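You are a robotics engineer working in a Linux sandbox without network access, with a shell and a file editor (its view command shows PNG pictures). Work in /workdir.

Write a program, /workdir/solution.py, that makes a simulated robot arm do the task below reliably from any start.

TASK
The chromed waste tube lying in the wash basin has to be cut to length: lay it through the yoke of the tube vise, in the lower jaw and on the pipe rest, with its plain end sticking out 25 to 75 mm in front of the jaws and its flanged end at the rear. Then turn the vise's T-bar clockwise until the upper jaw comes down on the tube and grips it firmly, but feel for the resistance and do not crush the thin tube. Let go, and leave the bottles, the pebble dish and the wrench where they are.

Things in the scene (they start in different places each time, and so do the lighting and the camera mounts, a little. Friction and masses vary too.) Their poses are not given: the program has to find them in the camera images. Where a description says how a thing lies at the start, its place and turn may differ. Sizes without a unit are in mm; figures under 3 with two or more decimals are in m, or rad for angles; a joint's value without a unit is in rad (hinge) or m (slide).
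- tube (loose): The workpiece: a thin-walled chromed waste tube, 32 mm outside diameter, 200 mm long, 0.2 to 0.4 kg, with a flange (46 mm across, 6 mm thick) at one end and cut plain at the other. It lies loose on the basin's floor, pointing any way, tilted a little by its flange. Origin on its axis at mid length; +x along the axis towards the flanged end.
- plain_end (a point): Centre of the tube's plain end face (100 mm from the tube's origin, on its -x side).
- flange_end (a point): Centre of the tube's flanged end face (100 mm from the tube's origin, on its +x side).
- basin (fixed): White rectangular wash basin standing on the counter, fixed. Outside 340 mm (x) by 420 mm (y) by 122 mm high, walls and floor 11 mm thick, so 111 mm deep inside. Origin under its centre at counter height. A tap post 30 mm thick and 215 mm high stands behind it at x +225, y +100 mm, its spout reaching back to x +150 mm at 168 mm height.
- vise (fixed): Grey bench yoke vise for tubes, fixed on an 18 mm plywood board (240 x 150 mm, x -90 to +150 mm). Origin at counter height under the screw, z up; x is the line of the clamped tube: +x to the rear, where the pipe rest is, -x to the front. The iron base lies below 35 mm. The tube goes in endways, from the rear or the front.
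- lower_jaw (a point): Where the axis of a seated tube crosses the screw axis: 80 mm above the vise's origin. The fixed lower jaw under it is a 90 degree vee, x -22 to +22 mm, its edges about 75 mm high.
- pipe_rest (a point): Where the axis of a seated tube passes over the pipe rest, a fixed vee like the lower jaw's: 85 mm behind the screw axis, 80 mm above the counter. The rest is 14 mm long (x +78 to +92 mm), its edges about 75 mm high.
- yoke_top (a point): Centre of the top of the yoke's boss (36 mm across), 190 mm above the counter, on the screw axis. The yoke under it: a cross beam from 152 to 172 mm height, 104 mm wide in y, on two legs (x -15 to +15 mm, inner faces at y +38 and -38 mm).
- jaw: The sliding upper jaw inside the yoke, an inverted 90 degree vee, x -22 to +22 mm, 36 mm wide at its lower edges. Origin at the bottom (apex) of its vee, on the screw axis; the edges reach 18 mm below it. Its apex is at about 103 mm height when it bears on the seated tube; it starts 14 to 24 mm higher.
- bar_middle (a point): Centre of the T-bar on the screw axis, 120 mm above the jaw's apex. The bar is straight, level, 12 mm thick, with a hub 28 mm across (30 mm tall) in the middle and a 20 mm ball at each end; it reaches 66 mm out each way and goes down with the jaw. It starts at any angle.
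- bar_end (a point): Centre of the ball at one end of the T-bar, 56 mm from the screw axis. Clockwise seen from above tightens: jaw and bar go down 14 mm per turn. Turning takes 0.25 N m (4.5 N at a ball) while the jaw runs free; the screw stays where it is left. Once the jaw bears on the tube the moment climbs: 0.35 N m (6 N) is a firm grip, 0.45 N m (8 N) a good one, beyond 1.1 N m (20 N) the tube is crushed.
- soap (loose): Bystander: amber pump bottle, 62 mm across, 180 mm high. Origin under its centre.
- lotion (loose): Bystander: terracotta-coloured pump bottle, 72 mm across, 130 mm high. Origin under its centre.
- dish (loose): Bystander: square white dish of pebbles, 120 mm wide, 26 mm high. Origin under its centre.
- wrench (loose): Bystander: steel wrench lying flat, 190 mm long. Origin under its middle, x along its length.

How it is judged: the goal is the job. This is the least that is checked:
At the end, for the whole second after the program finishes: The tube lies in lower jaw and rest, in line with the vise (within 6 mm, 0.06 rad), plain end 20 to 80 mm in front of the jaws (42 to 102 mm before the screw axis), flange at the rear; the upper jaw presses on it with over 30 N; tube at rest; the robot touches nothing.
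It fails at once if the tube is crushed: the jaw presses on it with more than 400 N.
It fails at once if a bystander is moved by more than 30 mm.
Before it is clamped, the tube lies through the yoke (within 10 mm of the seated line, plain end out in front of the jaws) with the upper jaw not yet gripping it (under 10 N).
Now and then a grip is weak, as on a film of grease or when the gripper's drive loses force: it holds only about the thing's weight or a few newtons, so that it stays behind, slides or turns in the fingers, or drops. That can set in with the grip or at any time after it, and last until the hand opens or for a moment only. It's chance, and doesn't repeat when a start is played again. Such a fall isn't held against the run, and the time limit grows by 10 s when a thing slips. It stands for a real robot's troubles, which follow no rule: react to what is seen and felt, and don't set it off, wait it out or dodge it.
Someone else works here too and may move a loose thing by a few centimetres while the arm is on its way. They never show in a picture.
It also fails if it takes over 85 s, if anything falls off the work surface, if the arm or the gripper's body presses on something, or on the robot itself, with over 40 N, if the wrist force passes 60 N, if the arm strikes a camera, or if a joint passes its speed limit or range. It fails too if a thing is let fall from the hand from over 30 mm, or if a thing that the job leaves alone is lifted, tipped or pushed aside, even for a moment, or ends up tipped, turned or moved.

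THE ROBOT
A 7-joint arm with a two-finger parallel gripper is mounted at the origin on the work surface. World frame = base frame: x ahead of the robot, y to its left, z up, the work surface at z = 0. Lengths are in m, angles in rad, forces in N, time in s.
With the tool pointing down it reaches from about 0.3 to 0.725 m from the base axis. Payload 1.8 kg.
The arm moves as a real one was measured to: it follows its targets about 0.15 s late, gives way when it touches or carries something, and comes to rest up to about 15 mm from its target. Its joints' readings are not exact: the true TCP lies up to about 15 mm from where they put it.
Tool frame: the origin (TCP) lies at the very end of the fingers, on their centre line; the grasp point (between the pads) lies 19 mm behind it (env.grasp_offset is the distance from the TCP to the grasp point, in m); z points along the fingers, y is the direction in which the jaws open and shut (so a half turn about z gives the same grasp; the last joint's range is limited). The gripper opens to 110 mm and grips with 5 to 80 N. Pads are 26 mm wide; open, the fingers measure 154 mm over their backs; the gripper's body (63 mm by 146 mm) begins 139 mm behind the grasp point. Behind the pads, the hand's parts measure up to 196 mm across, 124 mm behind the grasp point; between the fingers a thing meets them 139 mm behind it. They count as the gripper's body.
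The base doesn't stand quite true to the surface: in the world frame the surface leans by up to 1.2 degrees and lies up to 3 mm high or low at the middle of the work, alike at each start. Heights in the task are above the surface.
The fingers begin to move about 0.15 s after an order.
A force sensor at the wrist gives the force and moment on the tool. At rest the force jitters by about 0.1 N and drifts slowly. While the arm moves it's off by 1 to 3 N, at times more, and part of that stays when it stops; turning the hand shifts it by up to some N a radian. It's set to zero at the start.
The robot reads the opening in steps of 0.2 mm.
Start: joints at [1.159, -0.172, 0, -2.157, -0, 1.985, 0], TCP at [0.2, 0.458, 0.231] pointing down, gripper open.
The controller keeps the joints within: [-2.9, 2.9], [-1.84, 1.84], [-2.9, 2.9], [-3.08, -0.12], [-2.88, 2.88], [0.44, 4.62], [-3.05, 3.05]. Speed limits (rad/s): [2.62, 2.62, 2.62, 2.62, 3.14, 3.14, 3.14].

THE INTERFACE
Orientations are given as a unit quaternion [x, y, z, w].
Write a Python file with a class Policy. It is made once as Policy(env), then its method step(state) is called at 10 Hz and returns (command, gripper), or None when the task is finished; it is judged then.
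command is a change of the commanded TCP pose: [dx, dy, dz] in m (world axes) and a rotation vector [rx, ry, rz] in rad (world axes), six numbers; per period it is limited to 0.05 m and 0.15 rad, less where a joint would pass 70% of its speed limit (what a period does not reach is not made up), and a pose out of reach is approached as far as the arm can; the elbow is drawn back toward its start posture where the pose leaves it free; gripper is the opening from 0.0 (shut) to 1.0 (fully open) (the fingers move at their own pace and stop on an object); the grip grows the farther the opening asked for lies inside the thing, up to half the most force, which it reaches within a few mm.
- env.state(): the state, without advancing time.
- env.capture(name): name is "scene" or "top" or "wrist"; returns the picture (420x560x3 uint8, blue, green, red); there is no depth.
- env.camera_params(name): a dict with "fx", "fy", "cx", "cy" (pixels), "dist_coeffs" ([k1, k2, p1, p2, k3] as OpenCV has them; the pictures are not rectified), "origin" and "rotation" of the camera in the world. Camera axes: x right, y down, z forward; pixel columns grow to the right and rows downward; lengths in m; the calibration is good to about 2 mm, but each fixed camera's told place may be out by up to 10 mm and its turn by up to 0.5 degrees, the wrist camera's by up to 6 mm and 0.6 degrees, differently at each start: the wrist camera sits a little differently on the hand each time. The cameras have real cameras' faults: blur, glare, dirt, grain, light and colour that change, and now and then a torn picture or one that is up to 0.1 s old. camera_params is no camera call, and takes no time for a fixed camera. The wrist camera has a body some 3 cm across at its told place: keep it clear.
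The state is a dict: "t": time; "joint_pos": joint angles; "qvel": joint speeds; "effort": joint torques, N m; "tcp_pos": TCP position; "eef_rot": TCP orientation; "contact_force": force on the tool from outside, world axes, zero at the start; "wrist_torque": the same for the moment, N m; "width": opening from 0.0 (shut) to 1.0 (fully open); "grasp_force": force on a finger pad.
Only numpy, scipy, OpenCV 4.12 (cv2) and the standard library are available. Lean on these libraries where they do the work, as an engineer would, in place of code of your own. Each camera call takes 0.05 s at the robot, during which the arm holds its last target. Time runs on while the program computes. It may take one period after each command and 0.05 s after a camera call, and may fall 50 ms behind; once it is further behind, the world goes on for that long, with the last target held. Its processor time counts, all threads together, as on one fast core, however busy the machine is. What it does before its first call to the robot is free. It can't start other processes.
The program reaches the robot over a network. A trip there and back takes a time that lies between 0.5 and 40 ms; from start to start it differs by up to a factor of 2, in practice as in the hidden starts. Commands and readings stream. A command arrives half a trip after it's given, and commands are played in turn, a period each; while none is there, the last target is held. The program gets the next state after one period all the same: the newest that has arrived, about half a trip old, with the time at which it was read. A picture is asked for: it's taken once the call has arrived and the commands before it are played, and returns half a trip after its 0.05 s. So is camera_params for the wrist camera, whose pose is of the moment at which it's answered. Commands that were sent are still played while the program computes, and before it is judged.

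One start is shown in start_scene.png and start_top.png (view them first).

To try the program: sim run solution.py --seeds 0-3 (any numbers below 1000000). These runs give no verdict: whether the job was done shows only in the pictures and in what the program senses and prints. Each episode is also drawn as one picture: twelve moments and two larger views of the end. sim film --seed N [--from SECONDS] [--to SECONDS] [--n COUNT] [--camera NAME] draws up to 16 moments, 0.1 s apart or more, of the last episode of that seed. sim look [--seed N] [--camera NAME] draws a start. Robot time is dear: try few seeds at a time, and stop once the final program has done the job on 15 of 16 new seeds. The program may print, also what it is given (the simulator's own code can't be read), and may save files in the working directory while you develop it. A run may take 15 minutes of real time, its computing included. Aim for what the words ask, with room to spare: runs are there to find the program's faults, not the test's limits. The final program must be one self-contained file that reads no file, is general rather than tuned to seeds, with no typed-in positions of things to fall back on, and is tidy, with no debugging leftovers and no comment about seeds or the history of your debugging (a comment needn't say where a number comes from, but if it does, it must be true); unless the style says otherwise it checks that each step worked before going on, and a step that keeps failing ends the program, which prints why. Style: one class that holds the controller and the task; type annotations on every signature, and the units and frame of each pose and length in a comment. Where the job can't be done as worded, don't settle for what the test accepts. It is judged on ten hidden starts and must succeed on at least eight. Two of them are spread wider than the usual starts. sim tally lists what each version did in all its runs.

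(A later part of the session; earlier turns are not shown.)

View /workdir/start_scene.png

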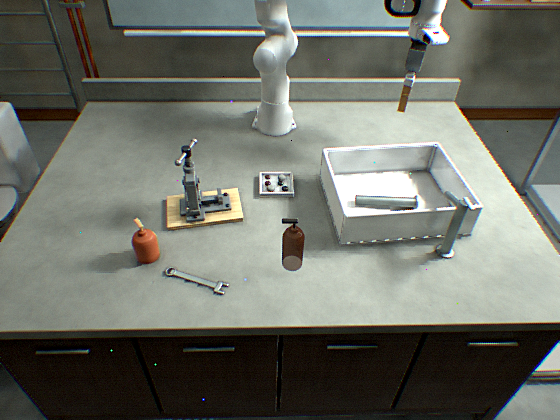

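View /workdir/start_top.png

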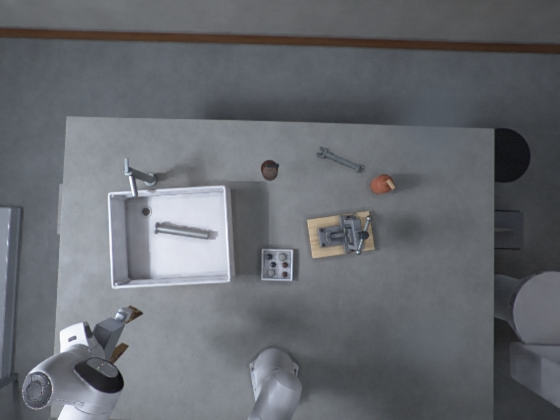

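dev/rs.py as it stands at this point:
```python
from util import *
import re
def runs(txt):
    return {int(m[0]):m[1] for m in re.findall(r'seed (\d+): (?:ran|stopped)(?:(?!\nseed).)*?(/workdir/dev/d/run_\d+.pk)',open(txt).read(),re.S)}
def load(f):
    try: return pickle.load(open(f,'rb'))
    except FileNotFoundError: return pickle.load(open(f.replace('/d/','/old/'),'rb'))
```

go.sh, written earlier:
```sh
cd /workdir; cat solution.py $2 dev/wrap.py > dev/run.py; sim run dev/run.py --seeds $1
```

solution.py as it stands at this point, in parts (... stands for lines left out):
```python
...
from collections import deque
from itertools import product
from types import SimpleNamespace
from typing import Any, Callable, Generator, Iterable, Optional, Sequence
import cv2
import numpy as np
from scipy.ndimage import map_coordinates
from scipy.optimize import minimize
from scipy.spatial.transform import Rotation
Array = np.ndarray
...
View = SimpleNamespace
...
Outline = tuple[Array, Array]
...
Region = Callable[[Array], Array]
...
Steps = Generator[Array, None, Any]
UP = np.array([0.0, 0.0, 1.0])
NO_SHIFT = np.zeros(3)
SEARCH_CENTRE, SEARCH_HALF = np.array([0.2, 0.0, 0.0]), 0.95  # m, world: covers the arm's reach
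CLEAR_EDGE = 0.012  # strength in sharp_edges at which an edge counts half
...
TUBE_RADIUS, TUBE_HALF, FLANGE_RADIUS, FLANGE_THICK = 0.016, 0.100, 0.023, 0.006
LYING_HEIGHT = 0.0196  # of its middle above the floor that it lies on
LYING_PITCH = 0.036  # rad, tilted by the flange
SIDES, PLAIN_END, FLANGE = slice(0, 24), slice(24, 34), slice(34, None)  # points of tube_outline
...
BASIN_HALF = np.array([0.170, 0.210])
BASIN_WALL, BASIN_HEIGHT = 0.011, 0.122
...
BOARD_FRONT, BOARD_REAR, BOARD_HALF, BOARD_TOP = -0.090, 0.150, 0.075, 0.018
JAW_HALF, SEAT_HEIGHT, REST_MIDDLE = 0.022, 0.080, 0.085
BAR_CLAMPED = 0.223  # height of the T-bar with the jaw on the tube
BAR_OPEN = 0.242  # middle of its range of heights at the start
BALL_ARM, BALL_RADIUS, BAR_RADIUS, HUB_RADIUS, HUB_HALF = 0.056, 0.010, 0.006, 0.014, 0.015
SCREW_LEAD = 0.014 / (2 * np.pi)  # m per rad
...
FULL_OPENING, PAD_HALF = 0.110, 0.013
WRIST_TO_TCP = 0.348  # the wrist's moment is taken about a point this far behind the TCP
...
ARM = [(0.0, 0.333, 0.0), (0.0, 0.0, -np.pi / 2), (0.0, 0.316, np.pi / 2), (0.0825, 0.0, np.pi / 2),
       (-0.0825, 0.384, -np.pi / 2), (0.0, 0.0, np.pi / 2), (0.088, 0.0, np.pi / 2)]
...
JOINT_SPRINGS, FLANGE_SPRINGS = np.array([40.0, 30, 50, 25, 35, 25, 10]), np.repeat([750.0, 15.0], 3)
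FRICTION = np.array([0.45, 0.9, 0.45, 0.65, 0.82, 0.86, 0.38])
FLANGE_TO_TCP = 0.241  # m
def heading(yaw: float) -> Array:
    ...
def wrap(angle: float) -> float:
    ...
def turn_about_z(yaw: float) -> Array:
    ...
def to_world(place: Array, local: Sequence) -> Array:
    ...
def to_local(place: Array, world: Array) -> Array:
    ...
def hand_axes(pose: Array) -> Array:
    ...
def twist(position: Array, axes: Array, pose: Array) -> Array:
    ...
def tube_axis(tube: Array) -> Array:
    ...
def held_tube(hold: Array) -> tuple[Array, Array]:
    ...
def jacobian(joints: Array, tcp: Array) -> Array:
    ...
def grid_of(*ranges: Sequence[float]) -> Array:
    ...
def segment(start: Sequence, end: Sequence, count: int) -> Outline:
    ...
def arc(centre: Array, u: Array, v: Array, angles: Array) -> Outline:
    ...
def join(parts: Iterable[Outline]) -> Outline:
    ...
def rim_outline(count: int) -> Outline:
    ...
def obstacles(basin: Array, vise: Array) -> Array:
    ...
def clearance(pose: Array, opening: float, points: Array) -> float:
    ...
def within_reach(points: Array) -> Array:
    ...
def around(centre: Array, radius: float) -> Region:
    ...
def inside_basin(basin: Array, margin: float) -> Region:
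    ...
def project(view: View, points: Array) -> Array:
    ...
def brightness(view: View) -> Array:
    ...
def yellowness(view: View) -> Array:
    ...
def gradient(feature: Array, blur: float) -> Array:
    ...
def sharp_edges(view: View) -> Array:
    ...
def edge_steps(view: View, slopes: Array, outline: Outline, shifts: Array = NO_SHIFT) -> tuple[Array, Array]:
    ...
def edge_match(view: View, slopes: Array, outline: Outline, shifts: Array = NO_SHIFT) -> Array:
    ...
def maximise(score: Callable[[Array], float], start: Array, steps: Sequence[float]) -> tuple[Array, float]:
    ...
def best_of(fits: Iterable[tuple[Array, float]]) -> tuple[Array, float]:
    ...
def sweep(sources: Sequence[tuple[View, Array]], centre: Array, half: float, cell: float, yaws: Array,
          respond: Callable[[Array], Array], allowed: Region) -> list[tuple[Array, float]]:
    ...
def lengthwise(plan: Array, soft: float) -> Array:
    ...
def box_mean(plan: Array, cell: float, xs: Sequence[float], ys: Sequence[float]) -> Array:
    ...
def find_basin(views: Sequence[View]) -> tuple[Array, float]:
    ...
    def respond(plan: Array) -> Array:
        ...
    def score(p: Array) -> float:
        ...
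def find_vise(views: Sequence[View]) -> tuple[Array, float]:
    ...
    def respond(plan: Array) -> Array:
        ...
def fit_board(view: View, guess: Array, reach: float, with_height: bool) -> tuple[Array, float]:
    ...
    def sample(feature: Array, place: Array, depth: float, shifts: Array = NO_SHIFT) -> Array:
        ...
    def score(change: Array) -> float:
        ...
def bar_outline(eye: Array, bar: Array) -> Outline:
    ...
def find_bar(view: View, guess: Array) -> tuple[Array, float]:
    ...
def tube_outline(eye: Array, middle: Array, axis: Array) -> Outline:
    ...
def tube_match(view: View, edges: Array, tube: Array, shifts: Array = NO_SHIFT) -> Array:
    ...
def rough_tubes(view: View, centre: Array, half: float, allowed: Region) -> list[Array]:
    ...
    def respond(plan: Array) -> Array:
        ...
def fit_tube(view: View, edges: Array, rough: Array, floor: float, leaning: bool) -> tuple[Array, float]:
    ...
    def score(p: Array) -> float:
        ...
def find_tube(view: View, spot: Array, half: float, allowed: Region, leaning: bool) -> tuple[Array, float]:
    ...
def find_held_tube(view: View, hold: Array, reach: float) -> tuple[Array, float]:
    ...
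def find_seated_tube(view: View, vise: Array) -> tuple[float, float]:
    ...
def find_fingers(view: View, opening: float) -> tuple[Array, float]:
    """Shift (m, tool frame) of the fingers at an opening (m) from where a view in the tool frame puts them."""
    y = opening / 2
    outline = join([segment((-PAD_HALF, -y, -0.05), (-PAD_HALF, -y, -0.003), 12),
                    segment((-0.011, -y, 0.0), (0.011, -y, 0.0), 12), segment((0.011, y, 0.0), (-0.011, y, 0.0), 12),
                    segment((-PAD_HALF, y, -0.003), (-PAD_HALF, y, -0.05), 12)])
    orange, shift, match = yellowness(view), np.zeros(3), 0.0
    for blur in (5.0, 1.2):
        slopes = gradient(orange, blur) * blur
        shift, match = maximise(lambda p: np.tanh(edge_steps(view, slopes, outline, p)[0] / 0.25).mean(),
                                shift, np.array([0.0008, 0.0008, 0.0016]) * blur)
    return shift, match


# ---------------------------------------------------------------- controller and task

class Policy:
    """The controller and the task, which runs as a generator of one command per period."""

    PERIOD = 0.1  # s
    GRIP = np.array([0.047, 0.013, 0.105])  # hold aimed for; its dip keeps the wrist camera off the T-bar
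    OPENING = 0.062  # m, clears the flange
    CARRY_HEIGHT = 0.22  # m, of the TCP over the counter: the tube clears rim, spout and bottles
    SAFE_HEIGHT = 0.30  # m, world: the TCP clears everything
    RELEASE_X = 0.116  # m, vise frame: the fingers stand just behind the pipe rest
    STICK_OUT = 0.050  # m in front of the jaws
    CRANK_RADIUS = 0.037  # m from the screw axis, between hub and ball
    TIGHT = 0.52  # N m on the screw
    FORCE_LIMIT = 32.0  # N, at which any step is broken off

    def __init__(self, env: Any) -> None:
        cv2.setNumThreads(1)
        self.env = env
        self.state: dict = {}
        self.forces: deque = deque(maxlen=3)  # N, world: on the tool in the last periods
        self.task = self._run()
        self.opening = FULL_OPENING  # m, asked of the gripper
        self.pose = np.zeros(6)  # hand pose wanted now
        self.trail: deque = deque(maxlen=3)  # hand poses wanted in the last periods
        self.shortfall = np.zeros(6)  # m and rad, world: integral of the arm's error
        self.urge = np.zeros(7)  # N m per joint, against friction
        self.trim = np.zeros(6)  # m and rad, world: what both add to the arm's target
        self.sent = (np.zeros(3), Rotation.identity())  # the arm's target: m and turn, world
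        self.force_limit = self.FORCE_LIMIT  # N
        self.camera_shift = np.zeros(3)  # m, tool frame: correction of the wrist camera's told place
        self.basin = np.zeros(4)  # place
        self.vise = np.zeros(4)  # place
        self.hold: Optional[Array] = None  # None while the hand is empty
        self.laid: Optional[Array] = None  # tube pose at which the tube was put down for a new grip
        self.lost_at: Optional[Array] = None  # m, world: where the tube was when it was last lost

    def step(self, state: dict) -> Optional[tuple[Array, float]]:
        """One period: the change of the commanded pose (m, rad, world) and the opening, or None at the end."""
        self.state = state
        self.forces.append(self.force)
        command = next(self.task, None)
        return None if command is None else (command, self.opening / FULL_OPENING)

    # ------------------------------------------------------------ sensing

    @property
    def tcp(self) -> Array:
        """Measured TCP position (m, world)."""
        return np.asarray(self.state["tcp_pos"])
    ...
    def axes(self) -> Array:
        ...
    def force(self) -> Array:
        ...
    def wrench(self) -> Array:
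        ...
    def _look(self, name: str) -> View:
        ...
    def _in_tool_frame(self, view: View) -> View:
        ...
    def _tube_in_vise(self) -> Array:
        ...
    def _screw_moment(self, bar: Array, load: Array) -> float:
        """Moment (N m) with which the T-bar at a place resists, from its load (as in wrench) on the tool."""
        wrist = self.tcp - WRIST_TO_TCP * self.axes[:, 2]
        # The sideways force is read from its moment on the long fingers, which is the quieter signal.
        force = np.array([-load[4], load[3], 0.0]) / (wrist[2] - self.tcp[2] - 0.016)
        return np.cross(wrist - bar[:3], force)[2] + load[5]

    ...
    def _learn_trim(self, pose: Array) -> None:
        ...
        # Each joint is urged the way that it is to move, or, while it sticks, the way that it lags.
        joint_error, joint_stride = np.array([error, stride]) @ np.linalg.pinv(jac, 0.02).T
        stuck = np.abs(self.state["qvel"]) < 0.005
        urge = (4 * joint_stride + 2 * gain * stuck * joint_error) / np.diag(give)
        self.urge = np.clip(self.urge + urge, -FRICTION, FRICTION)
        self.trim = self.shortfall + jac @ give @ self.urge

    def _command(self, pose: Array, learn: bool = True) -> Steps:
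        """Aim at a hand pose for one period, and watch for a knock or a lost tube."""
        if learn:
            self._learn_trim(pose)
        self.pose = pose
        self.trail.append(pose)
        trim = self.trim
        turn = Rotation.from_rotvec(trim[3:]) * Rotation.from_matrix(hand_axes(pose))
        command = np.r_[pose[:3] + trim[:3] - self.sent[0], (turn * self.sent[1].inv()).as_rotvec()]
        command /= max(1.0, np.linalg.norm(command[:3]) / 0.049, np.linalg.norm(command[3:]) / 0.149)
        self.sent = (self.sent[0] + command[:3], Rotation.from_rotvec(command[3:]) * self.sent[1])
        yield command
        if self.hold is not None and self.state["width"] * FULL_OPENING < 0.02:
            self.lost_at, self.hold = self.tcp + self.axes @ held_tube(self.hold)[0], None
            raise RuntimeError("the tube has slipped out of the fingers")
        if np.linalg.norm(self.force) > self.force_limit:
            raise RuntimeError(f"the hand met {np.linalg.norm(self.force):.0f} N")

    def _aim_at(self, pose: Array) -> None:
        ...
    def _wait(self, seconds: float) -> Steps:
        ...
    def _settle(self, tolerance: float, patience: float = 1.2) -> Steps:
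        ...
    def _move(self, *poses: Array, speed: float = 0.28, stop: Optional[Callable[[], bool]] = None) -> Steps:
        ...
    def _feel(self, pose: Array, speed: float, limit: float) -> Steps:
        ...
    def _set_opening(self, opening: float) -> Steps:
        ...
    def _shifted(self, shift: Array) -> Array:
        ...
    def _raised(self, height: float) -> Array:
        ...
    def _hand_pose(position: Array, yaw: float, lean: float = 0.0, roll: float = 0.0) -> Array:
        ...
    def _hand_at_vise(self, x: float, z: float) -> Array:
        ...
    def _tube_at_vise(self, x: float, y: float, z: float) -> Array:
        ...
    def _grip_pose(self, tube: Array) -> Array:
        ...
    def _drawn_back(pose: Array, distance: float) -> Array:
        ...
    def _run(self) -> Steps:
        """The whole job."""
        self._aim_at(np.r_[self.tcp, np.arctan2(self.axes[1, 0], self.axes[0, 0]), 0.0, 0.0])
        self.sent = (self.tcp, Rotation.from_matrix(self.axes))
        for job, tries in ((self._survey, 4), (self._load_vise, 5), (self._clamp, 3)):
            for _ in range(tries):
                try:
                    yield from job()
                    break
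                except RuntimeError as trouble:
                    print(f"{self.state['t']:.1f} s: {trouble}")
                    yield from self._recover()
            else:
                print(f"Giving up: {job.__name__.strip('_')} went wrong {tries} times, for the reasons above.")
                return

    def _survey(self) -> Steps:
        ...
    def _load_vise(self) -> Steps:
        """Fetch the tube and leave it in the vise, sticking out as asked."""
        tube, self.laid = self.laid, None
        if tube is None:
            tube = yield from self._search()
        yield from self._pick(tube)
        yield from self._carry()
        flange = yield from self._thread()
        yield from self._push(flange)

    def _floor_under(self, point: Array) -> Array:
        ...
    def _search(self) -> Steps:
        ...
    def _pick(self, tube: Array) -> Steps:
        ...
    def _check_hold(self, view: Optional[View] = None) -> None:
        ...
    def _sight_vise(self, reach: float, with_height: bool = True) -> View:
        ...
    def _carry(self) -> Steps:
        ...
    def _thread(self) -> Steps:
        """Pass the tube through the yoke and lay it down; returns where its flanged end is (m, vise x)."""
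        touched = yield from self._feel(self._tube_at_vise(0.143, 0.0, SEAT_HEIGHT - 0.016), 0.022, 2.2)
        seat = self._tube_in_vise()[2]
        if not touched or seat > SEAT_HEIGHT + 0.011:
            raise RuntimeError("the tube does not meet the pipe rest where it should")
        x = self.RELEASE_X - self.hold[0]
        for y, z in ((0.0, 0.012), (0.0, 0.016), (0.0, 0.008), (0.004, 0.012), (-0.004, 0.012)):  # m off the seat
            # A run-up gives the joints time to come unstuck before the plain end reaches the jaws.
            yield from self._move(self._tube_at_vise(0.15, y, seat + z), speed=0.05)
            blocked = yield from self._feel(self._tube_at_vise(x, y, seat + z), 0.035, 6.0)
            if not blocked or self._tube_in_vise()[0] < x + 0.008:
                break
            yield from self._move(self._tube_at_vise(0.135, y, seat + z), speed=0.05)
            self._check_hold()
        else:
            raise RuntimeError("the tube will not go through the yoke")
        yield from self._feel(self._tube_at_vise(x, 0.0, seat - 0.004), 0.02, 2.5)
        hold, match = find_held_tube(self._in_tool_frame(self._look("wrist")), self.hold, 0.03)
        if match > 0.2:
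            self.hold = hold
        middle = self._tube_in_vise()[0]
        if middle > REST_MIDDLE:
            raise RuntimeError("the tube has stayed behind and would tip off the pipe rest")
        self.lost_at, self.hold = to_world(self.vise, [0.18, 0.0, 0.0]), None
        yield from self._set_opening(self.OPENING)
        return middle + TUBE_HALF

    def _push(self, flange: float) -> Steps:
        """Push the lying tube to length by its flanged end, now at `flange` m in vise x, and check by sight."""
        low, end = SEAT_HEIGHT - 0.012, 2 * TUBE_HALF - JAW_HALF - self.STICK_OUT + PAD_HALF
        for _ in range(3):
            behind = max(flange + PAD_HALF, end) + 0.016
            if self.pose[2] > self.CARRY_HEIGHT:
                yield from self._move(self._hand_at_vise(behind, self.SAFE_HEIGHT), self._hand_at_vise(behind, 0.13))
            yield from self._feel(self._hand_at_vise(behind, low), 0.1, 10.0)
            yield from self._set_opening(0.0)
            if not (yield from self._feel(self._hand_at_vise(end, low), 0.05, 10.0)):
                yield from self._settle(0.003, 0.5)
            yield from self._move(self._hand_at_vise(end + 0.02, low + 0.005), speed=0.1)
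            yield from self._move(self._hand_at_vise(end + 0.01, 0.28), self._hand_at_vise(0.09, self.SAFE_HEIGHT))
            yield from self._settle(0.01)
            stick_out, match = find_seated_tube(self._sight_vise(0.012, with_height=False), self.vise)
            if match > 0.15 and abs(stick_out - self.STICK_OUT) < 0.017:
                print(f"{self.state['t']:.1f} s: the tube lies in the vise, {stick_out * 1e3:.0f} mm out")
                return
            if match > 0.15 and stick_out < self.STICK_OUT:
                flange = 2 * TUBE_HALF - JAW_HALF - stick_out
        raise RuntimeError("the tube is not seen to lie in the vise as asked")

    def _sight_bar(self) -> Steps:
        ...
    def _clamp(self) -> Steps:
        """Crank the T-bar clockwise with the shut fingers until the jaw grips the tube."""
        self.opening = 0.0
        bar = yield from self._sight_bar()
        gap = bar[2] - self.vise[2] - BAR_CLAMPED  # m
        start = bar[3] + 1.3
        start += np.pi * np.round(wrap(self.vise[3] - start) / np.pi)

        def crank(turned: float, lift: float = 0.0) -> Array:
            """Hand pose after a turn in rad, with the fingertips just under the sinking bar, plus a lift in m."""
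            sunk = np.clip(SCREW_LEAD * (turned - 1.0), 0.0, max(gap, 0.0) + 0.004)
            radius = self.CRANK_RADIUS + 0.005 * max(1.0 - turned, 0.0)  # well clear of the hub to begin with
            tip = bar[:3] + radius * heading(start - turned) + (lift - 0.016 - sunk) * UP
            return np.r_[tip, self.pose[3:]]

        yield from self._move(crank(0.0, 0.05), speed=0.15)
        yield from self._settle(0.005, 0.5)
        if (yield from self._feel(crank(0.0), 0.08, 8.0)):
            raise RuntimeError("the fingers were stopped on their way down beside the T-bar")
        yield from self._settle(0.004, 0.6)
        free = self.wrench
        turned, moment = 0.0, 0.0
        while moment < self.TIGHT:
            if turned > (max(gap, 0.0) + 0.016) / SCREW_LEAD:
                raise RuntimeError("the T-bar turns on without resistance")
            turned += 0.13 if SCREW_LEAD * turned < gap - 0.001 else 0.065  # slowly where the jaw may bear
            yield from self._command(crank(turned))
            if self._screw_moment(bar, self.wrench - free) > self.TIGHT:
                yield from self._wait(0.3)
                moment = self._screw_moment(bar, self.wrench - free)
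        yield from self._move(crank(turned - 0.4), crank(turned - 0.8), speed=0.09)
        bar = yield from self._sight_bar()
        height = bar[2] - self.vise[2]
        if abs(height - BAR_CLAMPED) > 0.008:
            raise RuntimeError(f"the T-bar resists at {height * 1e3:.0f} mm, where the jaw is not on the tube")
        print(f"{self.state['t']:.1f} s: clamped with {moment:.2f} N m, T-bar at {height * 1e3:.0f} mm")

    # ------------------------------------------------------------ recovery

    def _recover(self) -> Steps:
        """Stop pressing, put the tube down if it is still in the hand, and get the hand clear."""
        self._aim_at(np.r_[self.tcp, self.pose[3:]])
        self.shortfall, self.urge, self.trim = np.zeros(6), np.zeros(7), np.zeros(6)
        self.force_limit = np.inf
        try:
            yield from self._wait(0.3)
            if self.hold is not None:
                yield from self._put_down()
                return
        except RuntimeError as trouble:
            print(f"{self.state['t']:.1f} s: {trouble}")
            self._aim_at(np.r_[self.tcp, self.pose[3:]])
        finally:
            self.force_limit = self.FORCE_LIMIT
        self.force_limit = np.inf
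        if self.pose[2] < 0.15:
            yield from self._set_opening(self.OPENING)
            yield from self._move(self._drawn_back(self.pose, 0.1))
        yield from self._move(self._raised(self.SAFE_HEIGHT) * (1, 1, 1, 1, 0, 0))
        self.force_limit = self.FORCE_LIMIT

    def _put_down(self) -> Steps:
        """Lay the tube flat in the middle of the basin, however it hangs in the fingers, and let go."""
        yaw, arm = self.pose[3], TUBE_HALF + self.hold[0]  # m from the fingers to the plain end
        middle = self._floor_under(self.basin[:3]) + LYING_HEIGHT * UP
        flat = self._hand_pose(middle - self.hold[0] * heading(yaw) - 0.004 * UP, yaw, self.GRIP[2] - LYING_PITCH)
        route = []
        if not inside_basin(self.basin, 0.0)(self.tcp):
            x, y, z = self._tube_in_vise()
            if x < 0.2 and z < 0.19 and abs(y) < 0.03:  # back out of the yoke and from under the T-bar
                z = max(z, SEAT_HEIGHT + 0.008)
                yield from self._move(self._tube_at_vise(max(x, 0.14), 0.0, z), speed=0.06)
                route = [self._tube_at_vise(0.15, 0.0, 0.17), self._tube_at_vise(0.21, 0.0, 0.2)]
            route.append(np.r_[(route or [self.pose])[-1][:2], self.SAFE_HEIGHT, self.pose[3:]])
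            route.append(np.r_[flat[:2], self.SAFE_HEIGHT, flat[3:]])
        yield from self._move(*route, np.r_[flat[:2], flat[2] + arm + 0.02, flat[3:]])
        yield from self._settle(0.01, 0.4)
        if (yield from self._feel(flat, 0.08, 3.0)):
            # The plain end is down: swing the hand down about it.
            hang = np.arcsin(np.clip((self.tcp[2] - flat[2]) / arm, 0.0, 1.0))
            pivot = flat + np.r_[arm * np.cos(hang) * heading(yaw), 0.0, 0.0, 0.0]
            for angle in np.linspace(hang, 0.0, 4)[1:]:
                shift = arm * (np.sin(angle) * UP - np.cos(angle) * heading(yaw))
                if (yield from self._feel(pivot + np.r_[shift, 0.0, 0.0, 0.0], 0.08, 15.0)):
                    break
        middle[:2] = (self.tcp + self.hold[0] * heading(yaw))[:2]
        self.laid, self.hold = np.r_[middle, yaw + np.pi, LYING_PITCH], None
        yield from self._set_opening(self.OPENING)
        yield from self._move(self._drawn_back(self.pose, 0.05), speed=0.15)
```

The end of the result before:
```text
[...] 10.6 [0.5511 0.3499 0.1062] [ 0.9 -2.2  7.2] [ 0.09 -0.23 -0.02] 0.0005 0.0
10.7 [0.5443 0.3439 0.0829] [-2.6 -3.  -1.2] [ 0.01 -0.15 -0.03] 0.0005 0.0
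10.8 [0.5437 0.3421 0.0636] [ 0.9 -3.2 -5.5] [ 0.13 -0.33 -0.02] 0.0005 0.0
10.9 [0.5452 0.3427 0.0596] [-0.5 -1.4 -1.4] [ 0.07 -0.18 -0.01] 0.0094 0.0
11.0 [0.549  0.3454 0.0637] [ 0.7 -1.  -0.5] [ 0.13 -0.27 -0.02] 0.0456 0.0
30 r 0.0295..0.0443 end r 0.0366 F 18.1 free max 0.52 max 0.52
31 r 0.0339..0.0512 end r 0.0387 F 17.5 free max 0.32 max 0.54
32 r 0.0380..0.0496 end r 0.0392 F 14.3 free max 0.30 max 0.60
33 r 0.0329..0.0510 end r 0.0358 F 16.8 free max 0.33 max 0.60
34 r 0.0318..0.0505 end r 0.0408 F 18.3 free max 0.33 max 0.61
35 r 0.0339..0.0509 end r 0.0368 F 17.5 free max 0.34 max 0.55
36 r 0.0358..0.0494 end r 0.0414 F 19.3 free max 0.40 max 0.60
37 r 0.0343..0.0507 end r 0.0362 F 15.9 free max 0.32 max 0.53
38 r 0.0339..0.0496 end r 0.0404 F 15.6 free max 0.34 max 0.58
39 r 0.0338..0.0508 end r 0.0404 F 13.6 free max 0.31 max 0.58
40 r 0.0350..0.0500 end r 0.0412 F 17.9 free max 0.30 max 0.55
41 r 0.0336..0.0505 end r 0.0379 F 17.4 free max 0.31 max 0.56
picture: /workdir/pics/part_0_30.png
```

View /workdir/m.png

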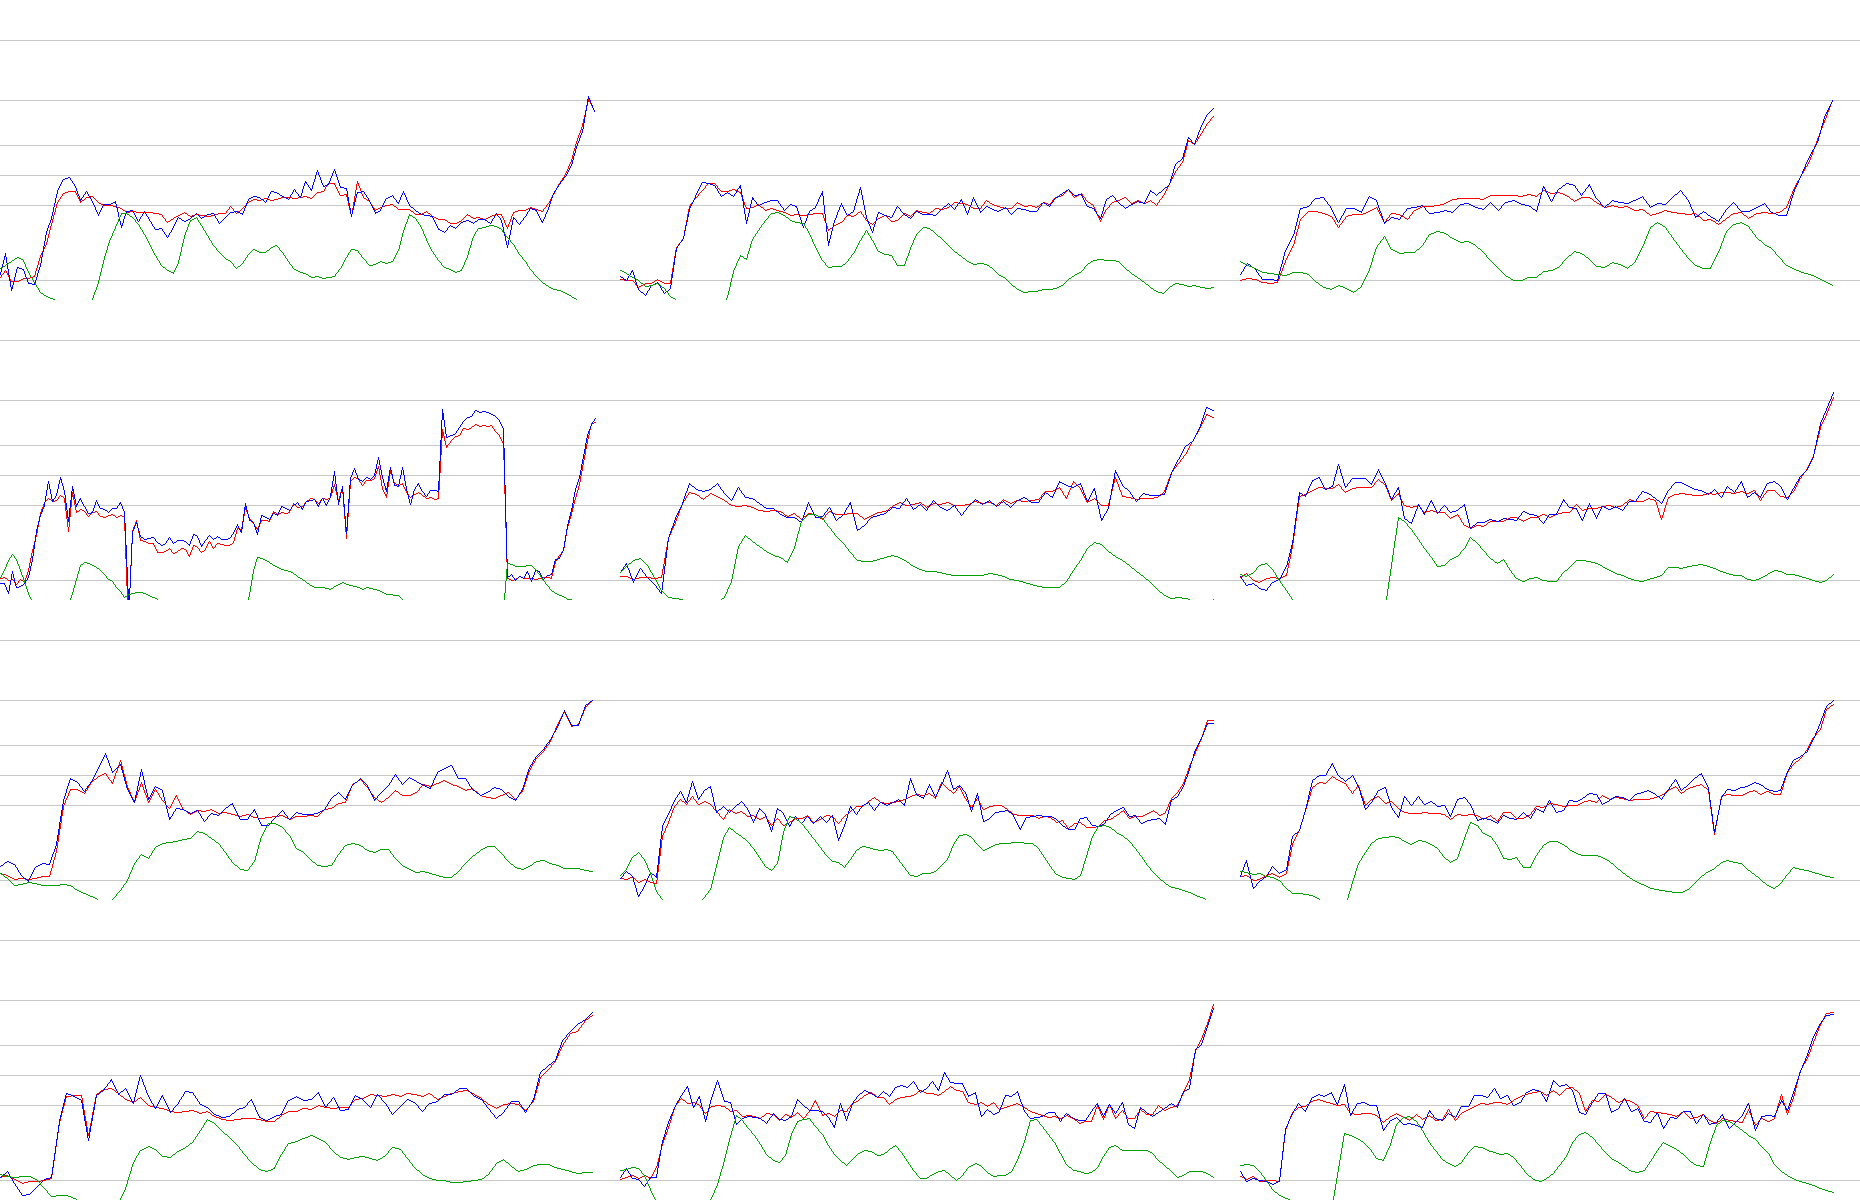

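```bash
cd /workdir; cat > dev/t9.py <<'E'
from rs import *
from solution import *
for txt in sys.argv[1:]:
 for s,f in runs(txt).items():
  try:
    L,V,T,C,M=load(f)
    vz=[c[2][0][2] for c in C if c[0]=='fit_board'][-2]
    bars=[c[2] for c in C if c[0]=='find_bar'];b=max(bars[-2:],key=lambda x:x[1])[0][2];b0=max(bars[:2],key=lambda x:x[1])[0][2]
    F=[np.array(t.split('[')[-1].strip(' ]').split(),float) for t in T if 'feel True' in t and t.count('[')==3]
    v=[x for x in V if x[3] is not None][-1];c,a=held_tube(v[3])
    N=np.array([to_local(v[4],st['tcp_pos']+R.from_quat(st['eef_rot']).apply(c-.1*a)) for st,*_ in L if st['t']<v[2]['t']])
    k=np.flatnonzero(N[:,0]>.022)[-1]
    rest=[x for x in F if .135<x[0]<.16][-1]
    print(s,'vision %.1f  touch %+.1f seat %+.1f bar %+.1f gap %.1f'%(vz*1e3,rest[2]*1e3-80,F[-1][2]*1e3-80,(b-.223-vz)*1e3,(b0-b)*1e3),'blocked' if any(.11<x[0]<.13 for x in F) else '',N[k+1,1:]*1e3)
  except Exception as e: print(s,e)
E
python3 dev/t9.py dev/o1.txt dev/o2.txt dev/o3.txt
```

```text
14 vision 11.1  touch -1.9 seat -0.8 bar -2.2 gap 19.4  [ 4.865  88.8096]
15 vision 8.3  touch +2.2 seat +1.1 bar -0.5 gap 20.7  [ 1.1117 91.7834]
16 vision 8.7  touch +0.3 seat +0.5 bar +0.2 gap 24.7 blocked [-4.2464 93.4726]
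17 vision 11.3  touch -1.2 seat -0.8 bar -1.7 gap 25.0  [-0.0453 88.4979]
18 vision 11.4  touch -1.6 seat -2.2 bar -0.7 gap 16.5  [ 1.3157 87.7086]
19 vision 10.7  touch -0.6 seat +0.0 bar -0.5 gap 19.8  [-2.8326 89.5916]
20 vision 9.8  touch -2.9 seat -2.2 bar +0.3 gap 20.5  [-0.1162 88.6045]
21 vision 10.7  touch -0.1 seat -0.1 bar -0.2 gap 14.9  [ 3.016  89.7658]
22 vision 12.2  touch -1.1 seat -0.1 bar -1.2 gap 19.2  [ 5.2151 88.683 ]
23 vision 13.8  touch -3.7 seat -3.7 bar -3.9 gap 22.8  [ 2.9085 86.6903]
24 max() iterable argument is empty
25 vision 11.2  touch -1.0 seat +0.6 bar -2.3 gap 24.1  [ 4.3838 88.2867]
23 vision 15.4  touch -5.8 seat -6.2 bar -4.7 gap 21.4  [-0.2751 85.9562]
24 vision 16.5  touch -7.3 seat -6.2 bar -5.4 gap 15.5  [-0.6407 84.639 ]
30 vision 12.5  touch -6.5 seat -5.6 bar -2.7 gap 9.5 blocked [ 2.073  91.2255]
31 vision 11.9  touch -0.5 seat +0.5 bar +0.1 gap 14.4  [ 1.7084 91.9617]
32 vision 9.4  touch +0.2 seat +0.2 bar -0.4 gap 20.5  [-1.0806 91.4232]
33 vision 11.6  touch +0.8 seat +1.4 bar -0.5 gap 23.5  [-0.4183 91.9886]
34 vision 13.2  touch -1.6 seat -1.4 bar -3.4 gap 17.7  [-1.3045 90.8795]
35 vision 16.5  touch -8.8 seat -6.9 bar -6.6 gap 17.5  [ 0.6342 82.3072]
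36 vision 10.1  touch -0.7 seat -0.1 bar +0.4 gap 17.7  [-1.0154 91.2069]
37 vision 12.3  touch -2.8 seat -1.7 bar -1.9 gap 23.4  [ 1.7494 90.6671]
38 vision 12.0  touch -2.7 seat -1.3 bar -2.6 gap 16.7  [ 3.4499 90.2487]
39 vision 10.2  touch -1.4 seat -2.1 bar -1.1 gap 23.1  [-1.2065 89.9797]
40 vision 10.8  touch -2.2 seat -0.9 bar -2.5 gap 22.1  [-0.3164 89.4622]
41 vision 10.3  touch -1.3 seat -0.7 bar -0.8 gap 22.5  [-0.0171 91.7881]
```

```bash
cd /workdir; python3 - <<'E'
s=open('solution.py').read()
def rep(a,b):
    global s
    assert a in s,a
    s=s.replace(a,b)
rep('''        seat = self._tube_in_vise()[2]
        if not touched or seat > SEAT_HEIGHT + 0.011:
            raise RuntimeError("the tube does not meet the pipe rest where it should")
''','''        error = self._tube_in_vise()[2] - SEAT_HEIGHT
        if not touched or error > 0.011:
            raise RuntimeError("the tube does not meet the pipe rest where it should")
        self.vise[2] += error
''')
rep("seat + z","SEAT_HEIGHT + z");rep("seat - 0.004","SEAT_HEIGHT - 0.004")
rep("SEAT_HEIGHT - 0.016), 0.022","SEAT_HEIGHT - 0.02), 0.022")
rep("CRANK_RADIUS = 0.037","CRANK_RADIUS = 0.043")
a=s.index("        def crank(");b=s.index("        yield from self._move(crank(0.0, 0.05)")
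s=s[:a]+'''        def crank(turned: float, lift: float = 0.0, lag: float = 0.0) -> Array:
            """Hand pose after a turn (rad), the fingertips just under the sinking bar but for a lift (m).

            It lies on the tangent at fingers that lag by an angle (rad), so as not to pull them inwards.
            """
            sunk = np.clip(SCREW_LEAD * (turned - 1.0), 0.0, max(gap, 0.0) + 0.004)
            out = self.CRANK_RADIUS / np.cos(np.clip(lag, 0.0, 0.7)) * heading(start - turned)
            return np.r_[bar[:3] + out + (lift - self.CRANK_DEPTH - sunk) * UP, self.pose[3:]]

'''+s[b:]
rep('''            turned += 0.13 if SCREW_LEAD * turned < gap - 0.001 else 0.065  # slowly where the jaw may bear
            yield from self._command(crank(turned))
''','''            stride = 0.13 if SCREW_LEAD * turned < gap - 0.001 else 0.065  # slowly where the jaw may bear
            turned += stride
            x, y = (self.tcp - bar[:3])[:2]
            lag = wrap(np.arctan2(y, x) - start + turned) - 2.7 * stride
            self.shortfall[:3] = turn_about_z(-stride) @ self.shortfall[:3]  # the load turns with the bar
            yield from self._command(crank(turned, lag=lag))
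''')
rep("    TIGHT =","    CRANK_DEPTH = 0.016  # m, of the fingertips below the bar's middle\n    TIGHT =")
rep("self.tcp[2] - 0.016)","self.tcp[2] - self.CRANK_DEPTH)")
a=s.index("    def _recover(");b=s.index("    def _put_down(")
s=s[:a]+'''    def _recover(self) -> Steps:
        """Stop pressing, put the tube down if it is still in the hand, and get the hand clear."""
        yield from self._relax()
        if self.hold is not None:
            try:
                yield from self._put_down()
                return
            except RuntimeError as trouble:
                self._report(trouble)
                yield from self._relax()
        if self.hold is None:
            self.force_limit = np.inf
            if self.pose[2] < 0.15:
                yield from self._set_opening(self.OPENING)
                yield from self._move(self._drawn_back(self.pose, 0.1))
            yield from self._move(self._raised(self.SAFE_HEIGHT) * (1, 1, 1, 1, 0, 0))
            self.force_limit = self.FORCE_LIMIT

    def _relax(self) -> Steps:
        """Come to a stop; if the hand presses on something, aim at where it is."""
        if np.linalg.norm(self.force) > 10.0:
            self._aim_at(np.r_[self.tcp, self.pose[3:]])
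            self.shortfall, self.urge, self.trim = np.zeros(6), np.zeros(7), np.zeros(6)
        for _ in range(3):
            yield self._target(self.pose)

'''+s[b:]
rep('''        if learn:
            self._learn_trim(pose)
        self.pose = pose
        self.trail.append(pose)
        trim = self.trim
        turn = Rotation.from_rotvec(trim[3:]) * Rotation.from_matrix(hand_axes(pose))
        command = np.r_[pose[:3] + trim[:3] - self.sent[0], (turn * self.sent[1].inv()).as_rotvec()]
        command /= max(1.0, np.linalg.norm(command[:3]) / 0.049, np.linalg.norm(command[3:]) / 0.149)
        self.sent = (self.sent[0] + command[:3], Rotation.from_rotvec(command[3:]) * self.sent[1])
        yield command
''','''        if learn:
            self._learn_trim(pose)
        yield self._target(pose)
''')
rep('''    def _command(self''','''    def _target(self, pose: Array) -> Array:
        """The command (m and rad, world) that takes the arm's target to a hand pose plus the trim."""
        self.pose = pose
        self.trail.append(pose)
        turn = Rotation.from_rotvec(self.trim[3:]) * Rotation.from_matrix(hand_axes(pose))
        command = np.r_[pose[:3] + self.trim[:3] - self.sent[0], (turn * self.sent[1].inv()).as_rotvec()]
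        command /= max(1.0, np.linalg.norm(command[:3]) / 0.049, np.linalg.norm(command[3:]) / 0.149)
        self.sent = (self.sent[0] + command[:3], Rotation.from_rotvec(command[3:]) * self.sent[1])
        return command

    def _command(self''')
rep('''print(f"{self.state['t']:.1f} s: {trouble}")''','self._report(trouble)')
rep('''print(f"{self.state['t']:.1f} s: the tube''','''self._report(f"the tube''')
rep('''print(f"{self.state['t']:.1f} s: clamped''','''self._report(f"clamped''')
rep('''print(f"Giving up''','''self._report(f"giving up''')
rep('''    # ------------------------------------------------------------ sensing''','''    def _report(self, message: object) -> None:
        """Print a message with the time."""
        print(f"{self.state['t']:.1f} s: {message}")

    # ------------------------------------------------------------ sensing''')
rep('''        tube, self.laid = self.laid, None
''','''        if self.hold is not None:
            yield from self._put_down()
        tube, self.laid = self.laid, None
''')
open('solution.py','w').write(s)
E
cat > dev/inject.py <<'E'

import os as _os
_Q=Policy
class Policy(_Q):
    def step(s,st):
        r=super().step(st)
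        if not hasattr(s,'inj'):
            g=np.random.default_rng(int.from_bytes(_os.urandom(4),'big'))
            s.inj=dict(delay=g.uniform(*DELAY),width=g.choice(WIDTH),dur=g.choice(DUR),t0=None,done=False); print('INJECT',s.inj)
        j=s.inj
        if r is None or j['done']: return r
        if s.hold is not None and j['t0'] is None: j['t0']=st['t']
        if j['t0'] is not None and st['t']>j['t0']+j['delay']:
            if 'on' not in j: j['on']=1; print('INJECT on at %.1f'%st['t'],to_local(s.vise,s.tcp).round(3))
            if st['t']>j['t0']+j['delay']+j['dur'] or s.opening>0.01 or s.hold is None: j['done']=True
            elif j['width']>.035 and st['width']*.11>.033: j['done']=True
            else: return r[0],j['width']/.11
        return r
E
(cat dev/inject.py; echo 'DELAY=(1.5,13);WIDTH=[.0285,.029,.04];DUR=[.4,99]') > dev/inj1.py
bash dev/go.sh 42-49 dev/inj1.py > dev/o4.txt; grep -v "#" dev/o4.txt | grep -v -e printed -e drawn | sed 's/np.float64//g'
```

```text
seed 42: ran (77.63 s, 8.38 s of it while the program computed)
  peaks (forces smoothed over 0.04 s; joint_speed as a share of its limit): {'wrist_N': 17.38, 'joint_speed': 0.5}
    INJECT {'delay': 8.210982577533997, 'width': (0.04), 'dur': (99.0), 't0': None, 'done': False}
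    INJECT on at 16.1 [0.175 0.003 0.079]
    16.6 s: the tube has slipped out of the fingers
    23.0 s: the tube is not where it seemed to be
    62.1 s: the tube lies in the vise, 47 mm out
    75.8 s: clamped with 0.53 N m, T-bar at 222 mm
seed 43: ran (41.87 s, 2.08 s of it while the program computed)
  peaks (forces smoothed over 0.04 s; joint_speed as a share of its limit): {'wrist_N': 17.6, 'joint_speed': 0.47}
    INJECT {'delay': 9.13436249281212, 'width': (0.0285), 'dur': (0.4), 't0': None, 'done': False}
    INJECT on at 16.9 [ 0.122 -0.     0.079]
    24.3 s: the tube lies in the vise, 48 mm out
    40.1 s: clamped with 0.58 N m, T-bar at 223 mm
seed 44: ran (42.71 s, 2.41 s of it while the program computed)
  peaks (forces smoothed over 0.04 s; joint_speed as a share of its limit): {'wrist_N': 19.56, 'joint_speed': 0.47}
    INJECT {'delay': 10.02078990380962, 'width': (0.0285), 'dur': (99.0), 't0': None, 'done': False}
    INJECT on at 19.3 [ 0.133 -0.     0.079]
    26.9 s: the tube lies in the vise, 49 mm out
    40.9 s: clamped with 0.64 N m, T-bar at 221 mm
seed 45: ran (72.08 s, 4.31 s of it while the program computed)
  peaks (forces smoothed over 0.04 s; joint_speed as a share of its limit): {'wrist_N': 18.95, 'joint_speed': 0.5}
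    INJECT {'delay': 5.359354766642349, 'width': (0.0285), 'dur': (0.4), 't0': None, 'done': False}
    INJECT on at 20.6 [0.195 0.002 0.12 ]
    23.3 s: the tube does not meet the pipe rest where it should
    52.4 s: the tube lies in the vise, 47 mm out
    70.3 s: clamped with 0.59 N m, T-bar at 224 mm
seed 46: ran (44.32 s, 2.02 s of it while the program computed)
  peaks (forces smoothed over 0.04 s; joint_speed as a share of its limit): {'wrist_N': 15.16, 'joint_speed': 0.48}
    INJECT {'delay': 6.642624916301929, 'width': (0.0285), 'dur': (0.4), 't0': None, 'done': False}
    INJECT on at 15.6 [ 0.19  -0.002  0.092]
    26.9 s: the tube lies in the vise, 48 mm out
    42.6 s: clamped with 0.60 N m, T-bar at 220 mm
seed 47: ran (73.93 s, 2.29 s of it while the program computed)
  peaks (forces smoothed over 0.04 s; joint_speed as a share of its limit): {'wrist_N': 22.15, 'joint_speed': 0.6}
    INJECT {'delay': 5.313947490244859, 'width': (0.029), 'dur': (99.0), 't0': None, 'done': False}
    INJECT on at 14.5 [0.196 0.002 0.096]
    28.0 s: the tube will not go through the yoke
    58.1 s: the tube lies in the vise, 48 mm out
    72.1 s: clamped with 0.73 N m, T-bar at 227 mm
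seed 48: ran (46.86 s, 2.49 s of it while the program computed)
  peaks (forces smoothed over 0.04 s; joint_speed as a share of its limit): {'wrist_N': 15.73, 'joint_speed': 0.47}
    INJECT {'delay': 10.683628772151447, 'width': (0.04), 'dur': (0.4), 't0': None, 'done': False}
    INJECT on at 25.3 [ 0.114 -0.002  0.069]
    30.9 s: the tube lies in the vise, 48 mm out
    45.1 s: clamped with 0.61 N m, T-bar at 224 mm
seed 49: ran (42.04 s, 2.35 s of it while the program computed)
  peaks (forces smoothed over 0.04 s; joint_speed as a share of its limit): {'wrist_N': 15.51, 'joint_speed': 0.44}
    INJECT {'delay': 6.692887090105122, 'width': (0.0285), 'dur': (0.4), 't0': None, 'done': False}
    INJECT on at 16.6 [ 0.196 -0.002  0.074]
    26.2 s: the tube lies in the vise, 48 mm out
    40.2 s: clamped with 0.56 N m, T-bar at 225 mm
8 run
```

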